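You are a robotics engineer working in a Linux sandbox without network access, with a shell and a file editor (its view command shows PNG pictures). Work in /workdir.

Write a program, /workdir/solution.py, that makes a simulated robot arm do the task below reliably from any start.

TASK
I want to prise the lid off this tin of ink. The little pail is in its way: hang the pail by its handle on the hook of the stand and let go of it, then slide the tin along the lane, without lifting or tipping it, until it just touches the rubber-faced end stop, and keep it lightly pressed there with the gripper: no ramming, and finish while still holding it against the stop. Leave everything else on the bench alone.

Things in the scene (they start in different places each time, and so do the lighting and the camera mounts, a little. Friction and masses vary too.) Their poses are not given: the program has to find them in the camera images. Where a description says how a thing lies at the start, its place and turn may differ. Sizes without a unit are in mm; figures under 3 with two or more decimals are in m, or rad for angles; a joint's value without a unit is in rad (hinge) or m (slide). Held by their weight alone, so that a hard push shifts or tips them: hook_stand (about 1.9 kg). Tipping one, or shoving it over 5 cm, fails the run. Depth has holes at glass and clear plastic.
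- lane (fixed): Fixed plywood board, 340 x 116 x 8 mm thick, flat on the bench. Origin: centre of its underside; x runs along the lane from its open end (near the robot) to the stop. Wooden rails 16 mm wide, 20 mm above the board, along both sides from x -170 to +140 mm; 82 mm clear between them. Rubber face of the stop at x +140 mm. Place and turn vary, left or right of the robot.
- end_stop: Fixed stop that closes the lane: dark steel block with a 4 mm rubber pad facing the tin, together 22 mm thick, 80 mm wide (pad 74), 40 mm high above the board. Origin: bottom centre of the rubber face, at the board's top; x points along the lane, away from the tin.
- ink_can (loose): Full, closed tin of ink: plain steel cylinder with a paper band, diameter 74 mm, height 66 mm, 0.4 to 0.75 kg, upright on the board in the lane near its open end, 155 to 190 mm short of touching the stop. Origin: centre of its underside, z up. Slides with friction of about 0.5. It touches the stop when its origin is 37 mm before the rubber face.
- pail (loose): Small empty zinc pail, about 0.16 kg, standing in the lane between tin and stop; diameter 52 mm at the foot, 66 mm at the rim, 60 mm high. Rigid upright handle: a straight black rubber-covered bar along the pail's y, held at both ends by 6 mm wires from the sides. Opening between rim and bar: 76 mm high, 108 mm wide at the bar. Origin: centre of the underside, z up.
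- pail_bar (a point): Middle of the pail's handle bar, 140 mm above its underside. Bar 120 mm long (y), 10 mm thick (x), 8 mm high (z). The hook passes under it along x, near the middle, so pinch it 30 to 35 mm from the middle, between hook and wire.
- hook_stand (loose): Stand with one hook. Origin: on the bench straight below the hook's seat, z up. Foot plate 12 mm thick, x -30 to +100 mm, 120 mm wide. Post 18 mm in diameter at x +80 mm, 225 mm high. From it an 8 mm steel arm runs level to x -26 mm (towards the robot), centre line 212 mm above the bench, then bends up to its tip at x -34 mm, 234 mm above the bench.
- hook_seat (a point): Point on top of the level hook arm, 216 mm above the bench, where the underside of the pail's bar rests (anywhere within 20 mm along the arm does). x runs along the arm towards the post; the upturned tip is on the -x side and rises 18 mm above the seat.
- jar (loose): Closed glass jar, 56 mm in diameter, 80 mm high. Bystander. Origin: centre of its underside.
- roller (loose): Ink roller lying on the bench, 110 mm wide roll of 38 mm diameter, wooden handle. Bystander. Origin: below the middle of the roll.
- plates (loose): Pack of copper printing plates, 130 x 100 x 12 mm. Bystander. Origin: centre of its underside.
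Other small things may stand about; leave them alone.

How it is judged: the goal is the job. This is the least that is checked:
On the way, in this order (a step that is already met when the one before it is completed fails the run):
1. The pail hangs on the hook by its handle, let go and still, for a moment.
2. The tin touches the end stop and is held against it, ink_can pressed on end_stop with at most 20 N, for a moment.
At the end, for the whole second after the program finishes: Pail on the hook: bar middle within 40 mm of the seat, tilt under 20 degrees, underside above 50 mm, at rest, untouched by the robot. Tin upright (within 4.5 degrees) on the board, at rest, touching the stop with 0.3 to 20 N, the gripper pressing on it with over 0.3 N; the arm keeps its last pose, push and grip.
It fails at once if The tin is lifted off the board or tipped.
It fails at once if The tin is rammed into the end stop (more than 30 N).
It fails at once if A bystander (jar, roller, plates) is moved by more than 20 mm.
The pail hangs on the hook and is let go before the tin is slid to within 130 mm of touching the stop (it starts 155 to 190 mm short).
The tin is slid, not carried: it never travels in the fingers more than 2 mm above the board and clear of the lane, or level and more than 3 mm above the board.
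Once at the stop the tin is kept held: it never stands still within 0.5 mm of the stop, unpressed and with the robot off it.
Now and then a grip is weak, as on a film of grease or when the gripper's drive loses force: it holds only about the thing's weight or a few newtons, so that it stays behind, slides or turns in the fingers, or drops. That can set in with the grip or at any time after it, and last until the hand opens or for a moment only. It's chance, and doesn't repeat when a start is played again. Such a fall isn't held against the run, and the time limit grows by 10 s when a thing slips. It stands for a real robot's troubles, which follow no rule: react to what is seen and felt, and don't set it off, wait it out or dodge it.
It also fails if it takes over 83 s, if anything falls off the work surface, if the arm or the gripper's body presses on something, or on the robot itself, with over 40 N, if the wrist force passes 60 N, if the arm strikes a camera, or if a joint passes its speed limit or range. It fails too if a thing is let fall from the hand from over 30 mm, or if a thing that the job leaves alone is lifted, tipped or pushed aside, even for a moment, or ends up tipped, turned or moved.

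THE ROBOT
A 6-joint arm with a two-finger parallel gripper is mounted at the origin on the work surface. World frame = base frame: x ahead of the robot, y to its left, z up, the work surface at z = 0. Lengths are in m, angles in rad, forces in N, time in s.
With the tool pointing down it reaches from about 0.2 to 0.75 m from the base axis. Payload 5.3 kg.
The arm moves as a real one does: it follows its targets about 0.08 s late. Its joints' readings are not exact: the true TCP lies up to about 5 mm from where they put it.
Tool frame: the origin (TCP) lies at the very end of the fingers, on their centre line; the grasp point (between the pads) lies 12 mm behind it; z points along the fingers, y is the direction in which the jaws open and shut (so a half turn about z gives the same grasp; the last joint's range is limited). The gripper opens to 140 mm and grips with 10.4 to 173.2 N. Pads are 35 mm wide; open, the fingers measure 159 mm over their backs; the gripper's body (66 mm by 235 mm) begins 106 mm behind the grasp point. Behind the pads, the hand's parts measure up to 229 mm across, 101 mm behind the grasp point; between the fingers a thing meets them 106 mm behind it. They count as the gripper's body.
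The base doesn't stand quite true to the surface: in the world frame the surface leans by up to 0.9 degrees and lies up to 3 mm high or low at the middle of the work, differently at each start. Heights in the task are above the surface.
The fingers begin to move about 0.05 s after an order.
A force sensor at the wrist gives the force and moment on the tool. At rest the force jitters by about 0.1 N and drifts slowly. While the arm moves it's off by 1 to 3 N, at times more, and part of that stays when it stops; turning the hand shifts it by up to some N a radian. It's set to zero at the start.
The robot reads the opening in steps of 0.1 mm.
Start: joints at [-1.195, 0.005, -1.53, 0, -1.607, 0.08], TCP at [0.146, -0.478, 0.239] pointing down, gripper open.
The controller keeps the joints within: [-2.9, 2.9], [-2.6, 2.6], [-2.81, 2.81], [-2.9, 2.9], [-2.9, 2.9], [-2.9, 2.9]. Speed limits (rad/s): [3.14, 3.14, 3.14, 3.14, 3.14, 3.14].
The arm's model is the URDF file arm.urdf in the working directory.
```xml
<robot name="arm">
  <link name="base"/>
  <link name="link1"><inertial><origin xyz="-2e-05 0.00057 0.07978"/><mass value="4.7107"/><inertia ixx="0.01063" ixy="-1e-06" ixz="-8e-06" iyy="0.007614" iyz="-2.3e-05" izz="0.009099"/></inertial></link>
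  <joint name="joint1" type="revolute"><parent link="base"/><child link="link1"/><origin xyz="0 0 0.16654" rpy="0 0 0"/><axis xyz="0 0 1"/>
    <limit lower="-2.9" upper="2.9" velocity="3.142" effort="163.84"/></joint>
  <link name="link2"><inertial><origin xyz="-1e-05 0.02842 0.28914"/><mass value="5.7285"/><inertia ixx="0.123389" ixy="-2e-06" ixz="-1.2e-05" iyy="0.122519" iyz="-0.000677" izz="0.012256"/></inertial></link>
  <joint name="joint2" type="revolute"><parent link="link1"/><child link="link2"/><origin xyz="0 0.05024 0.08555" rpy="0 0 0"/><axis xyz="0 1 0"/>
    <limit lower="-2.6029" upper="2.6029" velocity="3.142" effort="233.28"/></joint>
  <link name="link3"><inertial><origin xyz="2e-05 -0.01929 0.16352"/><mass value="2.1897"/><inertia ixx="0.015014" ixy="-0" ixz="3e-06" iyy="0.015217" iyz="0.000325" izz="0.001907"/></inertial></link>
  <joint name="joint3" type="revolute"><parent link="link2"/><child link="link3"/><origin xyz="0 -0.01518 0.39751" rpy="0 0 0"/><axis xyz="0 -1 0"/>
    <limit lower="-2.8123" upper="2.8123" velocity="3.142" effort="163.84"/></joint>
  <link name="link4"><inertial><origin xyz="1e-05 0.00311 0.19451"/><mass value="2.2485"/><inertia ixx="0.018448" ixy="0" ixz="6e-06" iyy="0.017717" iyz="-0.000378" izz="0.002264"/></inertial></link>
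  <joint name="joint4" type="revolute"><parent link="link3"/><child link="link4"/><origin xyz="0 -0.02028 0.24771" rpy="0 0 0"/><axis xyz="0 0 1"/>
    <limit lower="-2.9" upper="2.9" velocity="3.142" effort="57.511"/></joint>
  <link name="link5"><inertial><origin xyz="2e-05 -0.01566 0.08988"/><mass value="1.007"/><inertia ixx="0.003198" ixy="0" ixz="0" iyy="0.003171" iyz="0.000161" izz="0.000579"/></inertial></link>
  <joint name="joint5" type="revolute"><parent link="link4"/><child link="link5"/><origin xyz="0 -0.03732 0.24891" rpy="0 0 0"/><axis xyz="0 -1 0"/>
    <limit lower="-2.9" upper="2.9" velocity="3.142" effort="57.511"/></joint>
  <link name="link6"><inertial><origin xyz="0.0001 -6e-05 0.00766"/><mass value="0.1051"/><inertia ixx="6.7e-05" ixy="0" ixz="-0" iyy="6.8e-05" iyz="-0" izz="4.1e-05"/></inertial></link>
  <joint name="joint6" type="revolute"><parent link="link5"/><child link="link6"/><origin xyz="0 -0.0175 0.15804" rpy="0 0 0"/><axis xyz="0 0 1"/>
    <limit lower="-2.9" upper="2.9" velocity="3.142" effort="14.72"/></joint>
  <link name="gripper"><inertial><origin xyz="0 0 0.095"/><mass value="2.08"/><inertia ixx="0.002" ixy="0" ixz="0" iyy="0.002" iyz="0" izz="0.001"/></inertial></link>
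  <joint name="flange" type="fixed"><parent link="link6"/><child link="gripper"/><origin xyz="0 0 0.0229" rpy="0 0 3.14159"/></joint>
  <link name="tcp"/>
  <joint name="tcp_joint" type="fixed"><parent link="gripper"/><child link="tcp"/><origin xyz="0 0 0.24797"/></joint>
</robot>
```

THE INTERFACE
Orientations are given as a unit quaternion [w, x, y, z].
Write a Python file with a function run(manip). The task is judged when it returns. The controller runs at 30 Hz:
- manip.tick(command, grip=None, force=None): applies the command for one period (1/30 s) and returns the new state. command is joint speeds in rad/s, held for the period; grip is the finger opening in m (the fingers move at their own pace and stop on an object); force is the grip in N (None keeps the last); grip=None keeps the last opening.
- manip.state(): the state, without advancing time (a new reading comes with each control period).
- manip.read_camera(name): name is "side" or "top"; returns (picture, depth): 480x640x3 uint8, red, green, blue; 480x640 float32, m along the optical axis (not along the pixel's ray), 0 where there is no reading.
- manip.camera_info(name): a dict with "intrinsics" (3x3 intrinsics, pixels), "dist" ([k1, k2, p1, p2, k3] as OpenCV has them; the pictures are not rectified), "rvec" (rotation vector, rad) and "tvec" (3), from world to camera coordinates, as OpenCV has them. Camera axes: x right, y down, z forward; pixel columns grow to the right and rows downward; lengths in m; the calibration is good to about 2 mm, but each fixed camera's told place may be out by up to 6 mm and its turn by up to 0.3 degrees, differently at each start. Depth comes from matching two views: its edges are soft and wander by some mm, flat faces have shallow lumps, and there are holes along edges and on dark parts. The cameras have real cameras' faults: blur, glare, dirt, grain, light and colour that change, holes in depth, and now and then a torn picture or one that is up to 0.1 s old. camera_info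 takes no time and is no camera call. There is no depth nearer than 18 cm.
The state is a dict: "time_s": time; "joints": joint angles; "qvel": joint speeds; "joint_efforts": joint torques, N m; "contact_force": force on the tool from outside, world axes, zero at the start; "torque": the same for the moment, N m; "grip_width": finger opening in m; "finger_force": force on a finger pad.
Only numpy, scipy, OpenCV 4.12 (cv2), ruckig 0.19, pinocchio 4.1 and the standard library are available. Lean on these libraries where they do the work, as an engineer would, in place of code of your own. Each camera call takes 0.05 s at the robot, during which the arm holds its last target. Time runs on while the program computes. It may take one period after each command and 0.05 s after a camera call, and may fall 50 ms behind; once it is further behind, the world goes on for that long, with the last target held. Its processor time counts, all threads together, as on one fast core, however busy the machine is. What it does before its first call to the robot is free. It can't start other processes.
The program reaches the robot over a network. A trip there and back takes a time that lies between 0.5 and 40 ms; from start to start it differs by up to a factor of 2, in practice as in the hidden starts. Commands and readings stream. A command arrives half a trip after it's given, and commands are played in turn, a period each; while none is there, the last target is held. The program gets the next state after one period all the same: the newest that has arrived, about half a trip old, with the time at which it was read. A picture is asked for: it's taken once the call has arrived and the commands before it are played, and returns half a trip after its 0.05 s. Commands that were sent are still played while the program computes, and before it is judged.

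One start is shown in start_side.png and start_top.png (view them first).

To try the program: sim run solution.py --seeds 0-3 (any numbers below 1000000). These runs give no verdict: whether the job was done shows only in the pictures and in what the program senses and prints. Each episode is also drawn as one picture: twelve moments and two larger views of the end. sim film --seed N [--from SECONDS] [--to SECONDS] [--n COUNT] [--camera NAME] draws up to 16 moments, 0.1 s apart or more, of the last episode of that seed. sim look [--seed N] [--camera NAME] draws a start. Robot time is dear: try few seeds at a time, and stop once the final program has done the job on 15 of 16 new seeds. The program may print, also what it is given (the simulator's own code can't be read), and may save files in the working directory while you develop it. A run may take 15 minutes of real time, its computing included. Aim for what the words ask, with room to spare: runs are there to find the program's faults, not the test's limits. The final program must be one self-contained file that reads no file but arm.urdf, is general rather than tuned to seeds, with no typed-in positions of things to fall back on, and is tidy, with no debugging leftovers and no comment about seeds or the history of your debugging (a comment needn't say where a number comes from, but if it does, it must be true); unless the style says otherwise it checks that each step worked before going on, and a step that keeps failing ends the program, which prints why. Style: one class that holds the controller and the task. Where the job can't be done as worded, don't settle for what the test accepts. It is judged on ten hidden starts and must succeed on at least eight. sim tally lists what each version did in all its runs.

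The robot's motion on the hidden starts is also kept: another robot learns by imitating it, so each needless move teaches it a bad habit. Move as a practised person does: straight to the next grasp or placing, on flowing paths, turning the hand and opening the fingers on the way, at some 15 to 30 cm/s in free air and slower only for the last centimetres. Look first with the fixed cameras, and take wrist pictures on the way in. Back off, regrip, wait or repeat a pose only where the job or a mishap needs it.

View /workdir/start_side.png

View /workdir/start_top.png

```bash
cd /workdir; ls -la; sim --help; sim run --help; sim look --help; nproc; python3 -c "import cv2, pinocchio, ruckig, scipy; print('ok')"; python3 -c "import matplotlib"
```

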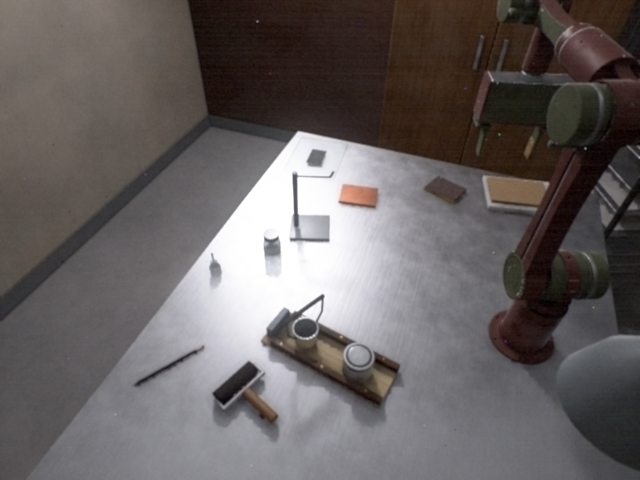

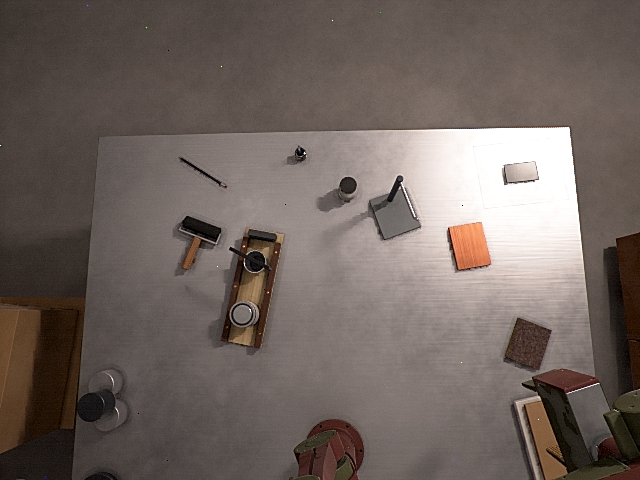

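```text
total 772
drwxr-xr-x  3 agent agent   4096 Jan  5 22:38 .
drwxr-xr-x 23 root  root    4096 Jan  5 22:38 ..
-rw-r--r--  1 agent agent   3051 Jan  1  1970 arm.urdf
drwxr-xr-x  2 agent agent   4096 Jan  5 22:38 pics
-rw-r--r--  1 agent agent 333029 Jan  1  1970 start_side.png
-rw-r--r--  1 agent agent 435087 Jan  1  1970 start_top.png
usage: sim [-h] {run,look,film,tally} ...

positional arguments:
  {run,look,film,tally}

options:
  -h, --help            show this help message and exit
usage: sim run [-h] [--seeds SEEDS] [--film] program

positional arguments:
  program

options:
  -h, --help     show this help message and exit
  --seeds SEEDS
  --film
usage: sim look [-h] [--seed SEED] [--camera CAMERA]

options:
  -h, --help       show this help message and exit
  --seed SEED
  --camera CAMERA
4
ok
Traceback (most recent call last):
  File "<string>", line 1, in <module>
    import matplotlib
ModuleNotFoundError: No module named 'matplotlib'
```

```bash
cd /workdir; ls -la . pics; mkdir -p data; cat > cap.py <<'E'
import numpy as np, pickle, os, time
def run(manip):
    d={'state':manip.state()}
    for c in ('side','top'):
        d[c]={'info':manip.camera_info(c),'fr':[]}
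    for i in range(5):
        for c in ('side','top'):
            d[c]['fr'].append(manip.read_camera(c))
    n='data/%.5f.pkl'%abs(d['top']['info']['tvec'][0])
    pickle.dump(d,open(n,'wb'))
    print(n,os.getcwd(),d['state'],d['top']['info'],d['side']['info'],manip.state()['time_s'])
E
time sim run cap.py --seeds 0-7; ls data pics; sim tally
```

```text
.:
total 772
drwxr-xr-x  3 agent agent   4096 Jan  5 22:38 .
drwxr-xr-x 23 root  root    4096 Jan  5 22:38 ..
-rw-r--r--  1 agent agent   3051 Jan  1  1970 arm.urdf
drwxr-xr-x  2 agent agent   4096 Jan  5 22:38 pics
-rw-r--r--  1 agent agent 333029 Jan  1  1970 start_side.png
-rw-r--r--  1 agent agent 435087 Jan  1  1970 start_top.png

pics:
total 8
drwxr-xr-x 2 agent agent 4096 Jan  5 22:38 .
drwxr-xr-x 3 agent agent 4096 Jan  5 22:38 ..
seed 0: ran (1.84 s)
  peaks (forces smoothed over 0.04 s; joint_speed as a share of its limit): {'wrist_N': 0.08, 'joint_speed': 0.0}
  printed:
    data/0.00913.pkl /workdir {'time_s': 0.0, 'joints': array([-1.19480768e+00,  5.59307192e-03, -1.53022948e+00,  1.68605643e-04,
           -1.60670593e+00,  8.01742625e-02]), 'qvel': array([ 0.0012154 , -0.00045196, -0.00193989, -0.00087006, -0.00071325,
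            0.00039155]), 'joint_efforts': array([-9.47354537e-02, -3.22174694e+01,  2.84280528e+01, -1.64623671e+00,
            6.64763378e-02,  5.57967332e-03]), 'contact_force': array([0., 0., 0.]), 'torque': array([-5.95190187e-05, -8.37451608e-04,  5.06583187e-04]), 'finger_force': 0.0, 'grip_width': 0.14024999999999999} {'intrinsics': array([[432.11333333,   0.        , 324.15333333],
           [  0.        , 431.56666667, 239.78666667],
           [  0.        ,   0.        ,   1.        ]]), 'dist': array([-0.0562 ,  0.06441,  0.0006 ,  0.00081, -0.02084]), 'rvec': array([ 2.11639734, -2.13316334,  0.18491377]), 'tvec': array([-0.00913281,  0.59596529,  1.18256225])} {'intrinsics': array([[439.52,   0.  , 319.5 ],
           [  0.  , 439.52, 239.5 ],
           [  0.  ,   0.  ,   1.  ]]), 'dist': array([-0.05,  0.06,  0.  ,  0.  ,  0.  ]), 'rvec': array([ 0.49996217, -2.7432136 ,  1.14953665]), 'tvec': array([0.53703153, 0.25615724, 1.1566809 ])} 0.5417
seed 1: ran (1.83 s)
  peaks (forces smoothed over 0.04 s; joint_speed as a share of its limit): {'wrist_N': 0.05, 'joint_speed': 0.0}
  printed:
    data/0.01386.pkl /workdir {'time_s': 0.0, 'joints': array([-1.19480404e+00,  5.60505811e-03, -1.53024628e+00,  1.46666095e-04,
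           -1.60670012e+00,  8.02056477e-02]), 'qvel': array([-0.00045004,  0.00029936, -0.00150052, -0.00035276,  0.00155623,
            0.00153921]), 'joint_efforts': array([ 3.51987118e-01, -3.24060816e+01,  2.84129635e+01, -2.05497174e+00,
            5.84255318e-02,  1.30342134e-02]), 'contact_force': array([0., 0., 0.]), 'torque': array([0.00970654, 0.00647065, 0.00365753]), 'finger_force': 0.0, 'grip_width': 0.14024999999999999} {'intrinsics': array([[432.11333333,   0.        , 324.15333333],
           [  0.        , 431.56666667, 239.78666667],
           [  0.        ,   0.        ,   1.        ]]), 'dist': array([-0.0562 ,  0.06441,  0.0006 ,  0.00081, -0.02084]), 'rvec': array([ 2.10716195, -2.15013963,  0.18575087]), 'tvec': array([0.01385802, 0.5931144 , 1.20558206])} {'intrinsics': array([[439.52,   0.  , 319.5 ],
           [  0.  , 439.52, 239.5 ],
           [  0.  ,   0.  ,   1.  ]]), 'dist': array([-0.05,  0.06,  0.  ,  0.  ,  0.  ]), 'rvec': array([ 0.44537731, -2.75306523,  1.14663176]), 'tvec': array([0.54858296, 0.22808883, 1.18264094])} 0.5333
seed 2: ran (1.85 s)
  peaks (forces smoothed over 0.04 s; joint_speed as a share of its limit): {'wrist_N': 0.05, 'joint_speed': 0.0}
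  printed:
    data/0.02321.pkl /workdir {'time_s': 0.0, 'joints': array([-1.19477787e+00,  5.60418018e-03, -1.53023294e+00,  1.69520063e-04,
           -1.60671602e+00,  8.02153739e-02]), 'qvel': array([-0.00056221, -0.00081116,  0.00099586,  0.00084   ,  0.00194985,
           -0.00143716]), 'joint_efforts': array([-1.98112161e-01, -3.22113434e+01,  3.44210312e+01, -2.21761982e+00,
            7.33529547e-02, -9.89127711e-03]), 'contact_force': array([0., 0., 0.]), 'torque': array([-0.00014901,  0.00141015,  0.00106338]), 'finger_force': 0.0, 'grip_width': 0.14024999999999999} {'intrinsics': array([[432.11333333,   0.        , 324.15333333],
           [  0.        , 431.56666667, 239.78666667],
           [  0.        ,   0.        ,   1.        ]]), 'dist': array([-0.0562 ,  0.06441,  0.0006 ,  0.00081, -0.02084]), 'rvec': array([ 2.14792126, -2.11393112,  0.21593097]), 'tvec': array([-0.02320991,  0.59805949,  1.20255249])} {'intrinsics': array([[439.52,   0.  , 319.5 ],
           [  0.  , 439.52, 239.5 ],
           [  0.  ,   0.  ,   1.  ]]), 'dist': array([-0.05,  0.06,  0.  ,  0.  ,  0.  ]), 'rvec': array([ 0.48991637, -2.73627416,  1.13320709]), 'tvec': array([0.55257401, 0.25553035, 1.18779474])} 0.55
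seed 3: ran (1.85 s)
  peaks (forces smoothed over 0.04 s; joint_speed as a share of its limit): {'wrist_N': 0.04, 'joint_speed': 0.0}
  printed:
    data/0.00080.pkl /workdir {'time_s': 0.0, 'joints': array([-1.19478555e+00,  5.60532355e-03, -1.53024543e+00,  1.74460562e-04,
           -1.60668125e+00,  8.01994907e-02]), 'qvel': array([-8.81733065e-04,  1.02510827e-03,  3.93516513e-04,  9.98507637e-04,
           -4.56178947e-05, -9.83515198e-04]), 'joint_efforts': array([-4.34259249e-01, -3.26755531e+01,  3.43667708e+01, -2.28355366e+00,
            1.20079614e-02, -2.01402645e-03]), 'contact_force': array([0., 0., 0.]), 'torque': array([-0.00764142,  0.00119686,  0.00582525]), 'finger_force': 0.0, 'grip_width': 0.14024999999999999} {'intrinsics': array([[432.11333333,   0.        , 324.15333333],
           [  0.        , 431.56666667, 239.78666667],
           [  0.        ,   0.        ,   1.        ]]), 'dist': array([-0.0562 ,  0.06441,  0.0006 ,  0.00081, -0.02084]), 'rvec': array([ 2.15156121, -2.10390758,  0.16599866]), 'tvec': array([7.98855411e-04, 5.73264315e-01, 1.21031706e+00])} {'intrinsics': array([[439.52,   0.  , 319.5 ],
           [  0.  , 439.52, 239.5 ],
           [  0.  ,   0.  ,   1.  ]]), 'dist': array([-0.05,  0.06,  0.  ,  0.  ,  0.  ]), 'rvec': array([ 0.46697199, -2.70999729,  1.19132105]), 'tvec': array([0.52491523, 0.25371656, 1.16359156])} 0.55
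seed 4: ran (1.83 s)
  peaks (forces smoothed over 0.04 s; joint_speed as a share of its limit): {'wrist_N': 0.08, 'joint_speed': 0.0}
  printed:
    data/0.00106.pkl /workdir {'time_s': 0.0, 'joints': array([-1.19480004e+00,  5.60665410e-03, -1.53023667e+00,  1.67349844e-04,
           -1.60669625e+00,  8.01986862e-02]), 'qvel': array([ 0.00011391,  0.00060851, -0.00126762, -0.00070294,  0.00057605,
            0.00062692]), 'joint_efforts': array([ 2.80446569e-01, -3.25633846e+01,  3.43813145e+01, -2.07588416e+00,
            8.57867672e-03, -7.43885465e-03]), 'contact_force': array([0., 0., 0.]), 'torque': array([ 0.00135553, -0.00253529,  0.01186391]), 'finger_force': 0.0, 'grip_width': 0.14024999999999999} {'intrinsics': array([[432.11333333,   0.        , 324.15333333],
           [  0.        , 431.56666667, 239.78666667],
           [  0.        ,   0.        ,   1.        ]]), 'dist': array([-0.0562 ,  0.06441,  0.0006 ,  0.00081, -0.02084]), 'rvec': array([ 2.13269751, -2.10999117,  0.17960303]), 'tvec': array([1.05809097e-03, 5.96838278e-01, 1.20897339e+00])} {'intrinsics': array([[439.52,   0.  , 319.5 ],
           [  0.  , 439.52, 239.5 ],
           [  0.  ,   0.  ,   1.  ]]), 'dist': array([-0.05,  0.06,  0.  ,  0.  ,  0.  ]), 'rvec': array([ 0.43659094, -2.78168049,  1.14278541]), 'tvec': array([0.52432082, 0.24396061, 1.18926931])} 0.5333
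seed 5: ran (1.84 s)
  peaks (forces smoothed over 0.04 s; joint_speed as a share of its limit): {'wrist_N': 0.06, 'joint_speed': 0.0}
  printed:
    data/0.00250.pkl /workdir {'time_s': 0.0, 'joints': array([-1.19478927e+00,  5.59065792e-03, -1.53023918e+00,  1.48747297e-04,
           -1.60670000e+00,  8.01836702e-02]), 'qvel': array([ 0.00045963,  0.00200156, -0.00183028, -0.00180089,  0.00111782,
           -0.00014152]), 'joint_efforts': array([-1.60462896e-01, -3.20989832e+01,  3.44196172e+01, -2.18964152e+00,
            7.98401235e-02,  6.50116154e-03]), 'contact_force': array([0., 0., 0.]), 'torque': array([-0.01141772, -0.00401574, -0.00097409]), 'finger_force': 0.0, 'grip_width': 0.14024999999999999} {'intrinsics': array([[432.11333333,   0.        , 324.15333333],
           [  0.        , 431.56666667, 239.78666667],
           [  0.        ,   0.        ,   1.        ]]), 'dist': array([-0.0562 ,  0.06441,  0.0006 ,  0.00081, -0.02084]), 'rvec': array([ 2.11519869, -2.14870656,  0.19283641]), 'tvec': array([-0.0025    ,  0.58511732,  1.19486841])} {'intrinsics': array([[439.52,   0.  , 319.5 ],
           [  0.  , 439.52, 239.5 ],
           [  0.  ,   0.  ,   1.  ]]), 'dist': array([-0.05,  0.06,  0.  ,  0.  ,  0.  ]), 'rvec': array([ 0.43921607, -2.73102166,  1.14151585]), 'tvec': array([0.54169998, 0.24362335, 1.17451249])} 0.5417
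seed 6: ran (1.83 s)
  peaks (forces smoothed over 0.04 s; joint_speed as a share of its limit): {'wrist_N': 0.07, 'joint_speed': 0.0}
  printed:
    data/0.02264.pkl /workdir {'time_s': 0.0, 'joints': array([-1.19481515e+00,  5.59017652e-03, -1.53024541e+00,  1.53031600e-04,
           -1.60671844e+00,  8.02136084e-02]), 'qvel': array([-0.00101789,  0.00175309,  0.00032431, -0.00065709, -0.00025627,
            0.00052491]), 'joint_efforts': array([ 2.48130936e-01, -3.23210640e+01,  2.84183232e+01, -2.06429914e+00,
            7.11421812e-02,  6.23958476e-03]), 'contact_force': array([0., 0., 0.]), 'torque': array([ 0.00141222, -0.00764092,  0.00526869]), 'finger_force': 0.0, 'grip_width': 0.14024999999999999} {'intrinsics': array([[432.11333333,   0.        , 324.15333333],
           [  0.        , 431.56666667, 239.78666667],
           [  0.        ,   0.        ,   1.        ]]), 'dist': array([-0.0562 ,  0.06441,  0.0006 ,  0.00081, -0.02084]), 'rvec': array([ 2.15530735, -2.12810928,  0.16386983]), 'tvec': array([-0.0226433 ,  0.59911273,  1.20877375])} {'intrinsics': array([[439.52,   0.  , 319.5 ],
           [  0.  , 439.52, 239.5 ],
           [  0.  ,   0.  ,   1.  ]]), 'dist': array([-0.05,  0.06,  0.  ,  0.  ,  0.  ]), 'rvec': array([ 0.48563806, -2.75406903,  1.17666182]), 'tvec': array([0.52297456, 0.27483089, 1.17534554])} 0.5333
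seed 7: ran (1.83 s)
  peaks (forces smoothed over 0.04 s; joint_speed as a share of its limit): {'wrist_N': 0.07, 'joint_speed': 0.0}
  printed:
    data/0.00429.pkl /workdir {'time_s': 0.0, 'joints': array([-1.19480049e+00,  5.60466705e-03, -1.53024778e+00,  1.48810942e-04,
           -1.60670030e+00,  8.01875899e-02]), 'qvel': array([-0.000856  ,  0.00010505,  0.00023688,  0.00014669,  0.0015078 ,
           -0.00124433]), 'joint_efforts': array([-3.37425020e-01, -3.22059923e+01,  2.84180121e+01, -1.66915796e+00,
            6.29071626e-02, -1.91713560e-02]), 'contact_force': array([0., 0., 0.]), 'torque': array([ 0.00900425, -0.0031385 , -0.00831366]), 'finger_force': 0.0, 'grip_width': 0.14024999999999999} {'intrinsics': array([[432.11333333,   0.        , 324.15333333],
           [  0.        , 431.56666667, 239.78666667],
           [  0.        ,   0.        ,   1.        ]]), 'dist': array([-0.0562 ,  0.06441,  0.0006 ,  0.00081, -0.02084]), 'rvec': array([ 2.13289482, -2.07562424,  0.18313976]), 'tvec': array([-0.00429354,  0.5904905 ,  1.17856246])} {'intrinsics': array([[439.52,   0.  , 319.5 ],
           [  0.  , 439.52, 239.5 ],
           [  0.  ,   0.  ,   1.  ]]), 'dist': array([-0.05,  0.06,  0.  ,  0.  ,  0.  ]), 'rvec': array([ 0.44265351, -2.74775938,  1.09382867]), 'tvec': array([0.53718257, 0.21142879, 1.17095882])} 0.5333
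8 run
data:
0.00080.pkl
0.00106.pkl
0.00250.pkl
0.00429.pkl
0.00913.pkl
0.01386.pkl
0.02264.pkl
0.02321.pkl

pics:
version 1, cap.py: 8 runs, on seeds 0-7; peak wrist force 0 N, highest fall 0 mm, largest shift of a thing to be left alone 0 mm
The program as it stands hasn't run.

real	0m18.441s
user	0m0.024s
sys	0m0.016s
```

```bash
cd /workdir; i=0; for f in $(ls -tr data/0.*.pkl); do mv $f data/s$i.pkl; i=$((i+1)); done; ls data
cat > viz.py <<'E'
import numpy as np, pickle, cv2
def load(s): return pickle.load(open(f'data/s{s}.pkl','rb'))
def cloud(info,dep):
    K=info['intrinsics'];R=cv2.Rodrigues(info['rvec'])[0]
    u,v=np.meshgrid(np.arange(640.),np.arange(480.))
    n=cv2.undistortPoints(np.stack([u,v],-1).reshape(-1,1,2),K,info['dist']).reshape(480,640,2)
    p=np.dstack([n,np.ones((480,640))])*dep[...,None]
    return (p-info['tvec'])@R
if __name__=='__main__':
  for c,(x0,x1,y0,y1) in (('top',(150,500,130,380)),('side',(150,500,140,440))):
    ims=[]
    for s in range(8):
        d=load(s); im,dep=d[c]['fr'][0]
        P=cloud(d[c]['info'],dep)
        h=cv2.applyColorMap(np.clip((P[...,2]+.01)/.25*255,0,255).astype(np.uint8),cv2.COLORMAP_TURBO);h[dep==0]=0
        ims.append(np.hstack([im[y0:y1,x0:x1,::-1],h[y0:y1,x0:x1]]))
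        R=cv2.Rodrigues(d[c]['info']['rvec'])[0];print(c,-R.T@d[c]['info']['tvec'])
    cv2.imwrite(f'pics/all_{c}.png',np.vstack([np.hstack(ims[i:i+2]) for i in range(0,8,2)]))
E
python3 viz.py
```

View /workdir/pics/all_top.png

View /workdir/pics/all_side.png

```text
s0.pkl
s1.pkl
s2.pkl
s3.pkl
s4.pkl
s5.pkl
s6.pkl
s7.pkl
top [ 0.36256942 -0.00445382  1.28919493]
top [ 0.37517889 -0.02020743  1.26985982]
top [0.3653608  0.00446525 1.29260895]
top [0.37336692 0.00202779 1.2907354 ]
top [ 0.36980967 -0.00871006  1.29653332]
top [ 0.36765183 -0.00367476  1.27863117]
top [ 0.40819033 -0.0165375   1.28595876]
top [ 0.34520025 -0.0239561   1.27199443]
side [0.25554416 0.82156407 0.97651578]
side [0.29081996 0.79370767 0.98862632]
side [0.28372082 0.80959078 1.02252403]
side [0.30249208 0.81708029 0.99623577]
side [0.31467201 0.7917932  1.01135337]
side [0.27343842 0.80001391 1.00870212]
side [0.30137049 0.79989539 0.99990736]
side [0.26507192 0.78544187 1.00857808]
```

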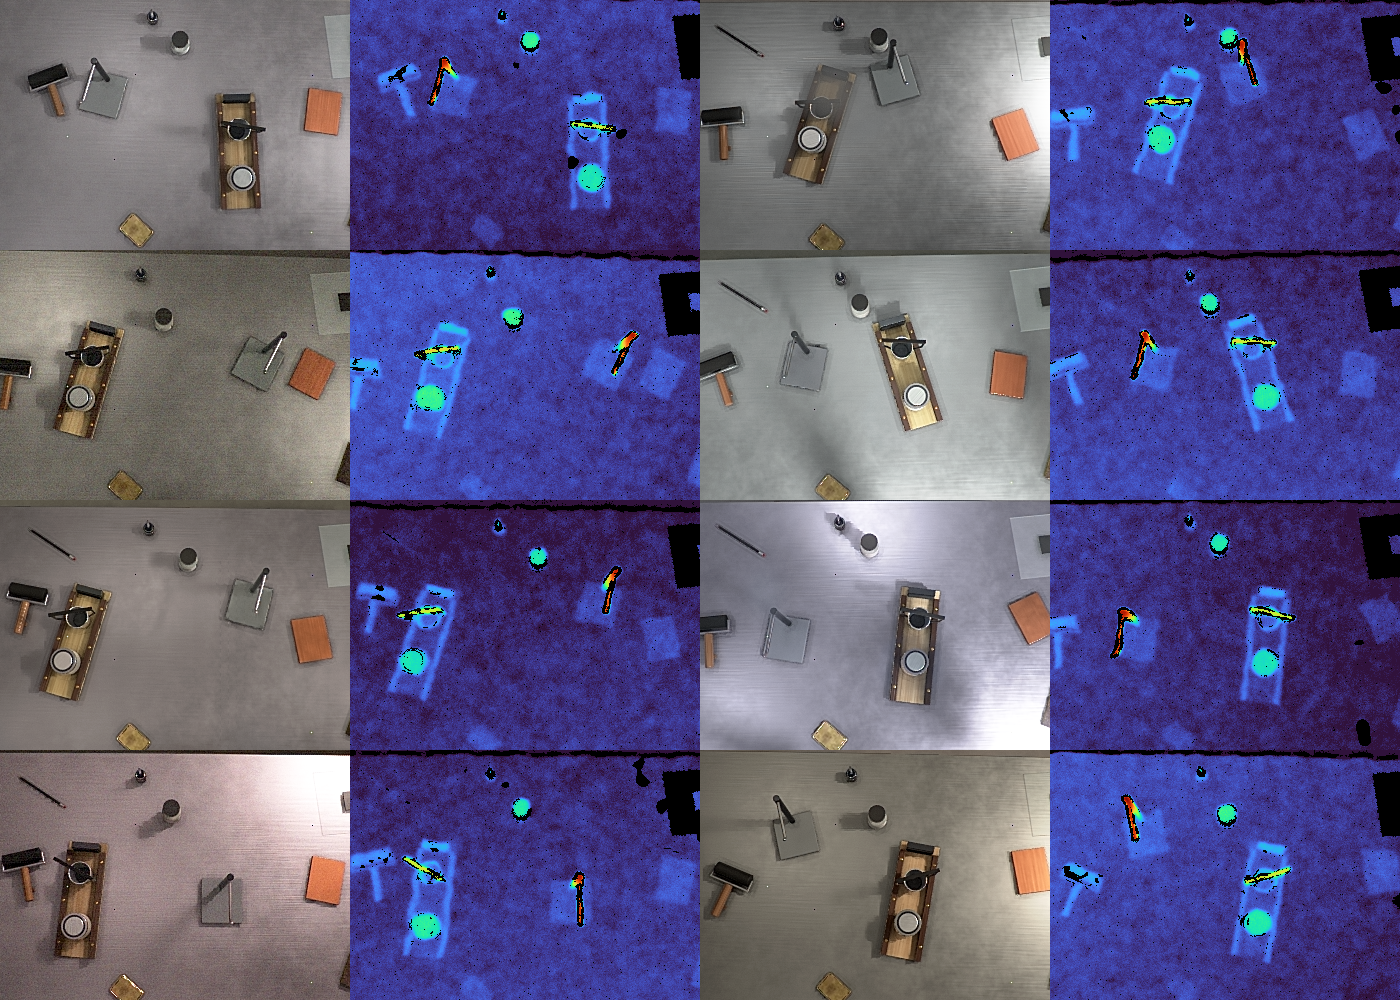

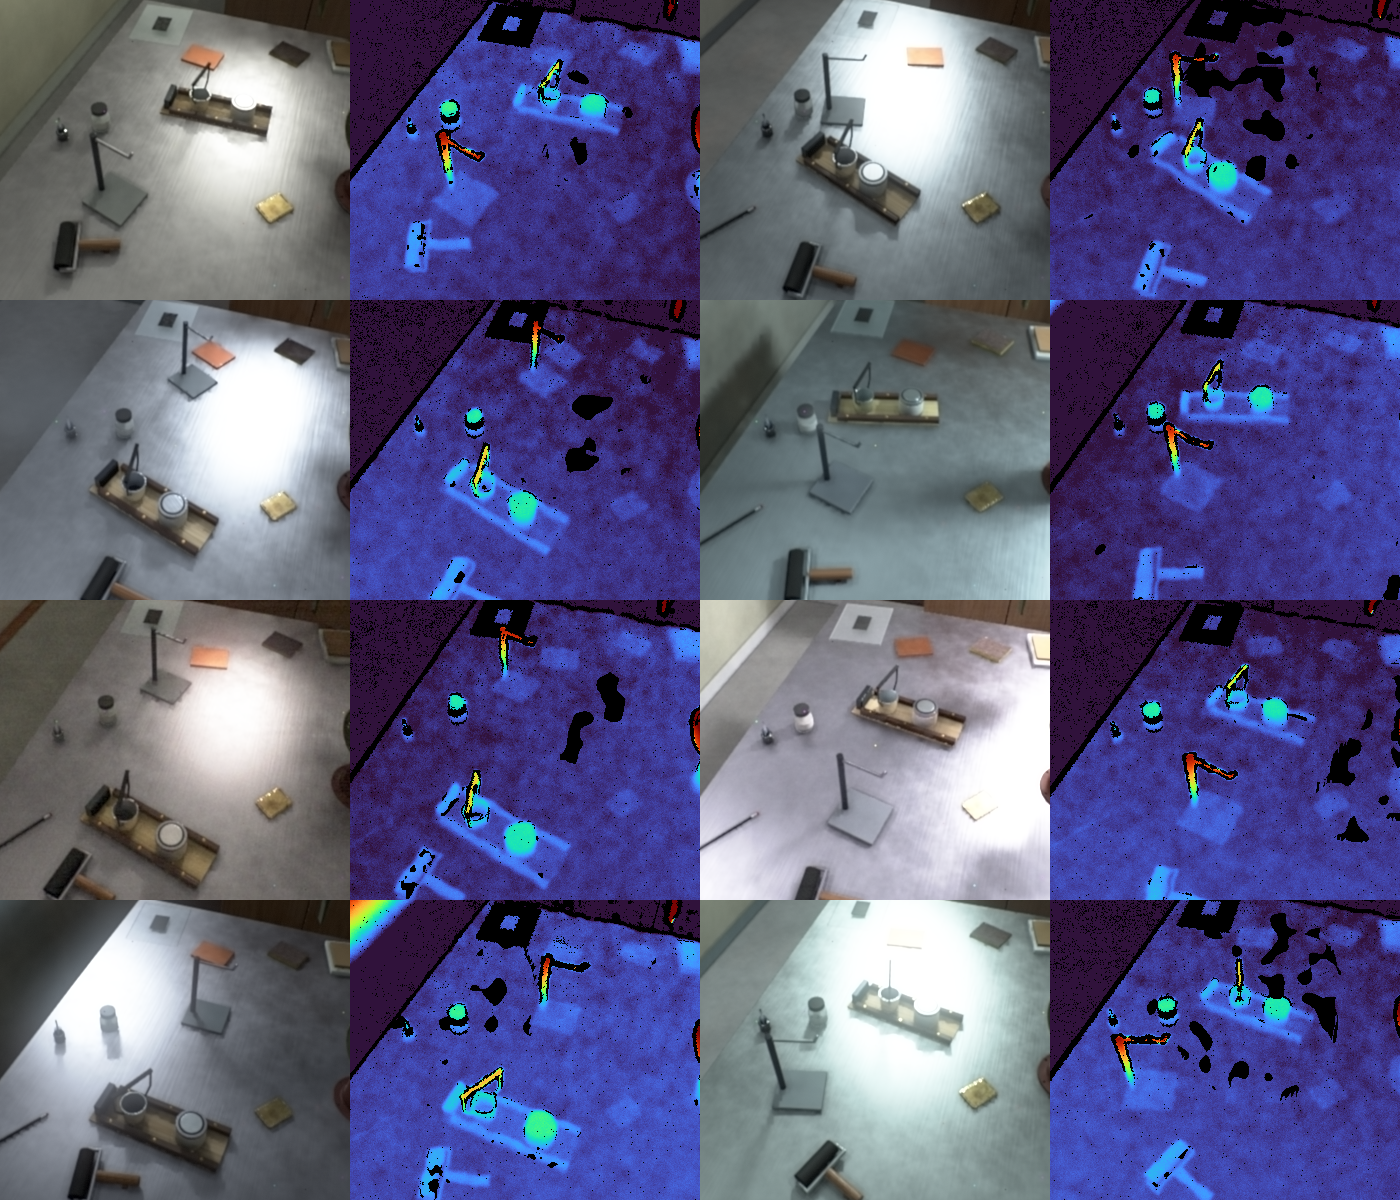

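```bash
cd /workdir; cat > v2.py <<'E'
from viz import *
import warnings; warnings.simplefilter('ignore')
import sys
rows=[]
for s in (0,1):
    d=load(s);ims=[]
    for c in ('top','side'):
        D=np.stack([f[1] for f in d[c]['fr']]);D[D==0]=np.nan
        print('temporal sd',np.nanmedian(np.nanstd(D[:,200:350,200:450],0)))
        dep=np.nanmedian(D,0)
        P=cloud(d[c]['info'],dep).reshape(-1,3);P=P[np.isfinite(P[:,2])]
        P=P[(P[:,0]>.2)&(P[:,0]<.8)&(abs(P[:,1])<.45)&(P[:,2]>-.03)]
        m=abs(P[:,2])<.02
        A=np.c_[P[:,:2]-[.5,0],np.ones(len(P))]
        for t in (.008,.005,.004,.004):
            w=np.linalg.lstsq(A[m],P[m,2],rcond=None)[0];h=P[:,2]-A@w;m=abs(h)<t
        print(s,c,w,h[m].std())
        im=np.zeros((600,900,3),np.uint8);o=np.argsort(h)
        col=cv2.applyColorMap(np.clip((h+.01)/.25*255,0,255).astype(np.uint8)[:,None],cv2.COLORMAP_TURBO)[:,0]
        for i in o:
            if h[i]>.005: cv2.circle(im,(int((.45-P[i,1])*1000),int((.8-P[i,0])*1000)),1,col[i].tolist(),-1)
        ims.append(im)
    rows.append(np.hstack(ims))
cv2.imwrite('pics/o.png',np.vstack(rows))
d=load(0)
cv2.imwrite('pics/z.png',cv2.resize(np.median([f[0] for f in d['top']['fr']],0).astype(np.uint8)[170:350,200:440,::-1],None,fx=6,fy=6,interpolation=cv2.INTER_CUBIC))
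E
python3 v2.py
```

View /workdir/pics/o.png

View /workdir/pics/z.png

```text
temporal sd 0.002591856
0 top [ 0.01372161  0.0005498  -0.00043994] 0.0018416142807305463
temporal sd 0.0029354189
0 side [ 0.01569522 -0.00059587  0.00165582] 0.0017743353954593492
temporal sd 0.0025072454
1 top [-0.001128    0.00984842  0.00271856] 0.0018469949786005131
temporal sd 0.0028678079
1 side [-0.00470062  0.01093657 -0.0028739 ] 0.0017825963143352826
```

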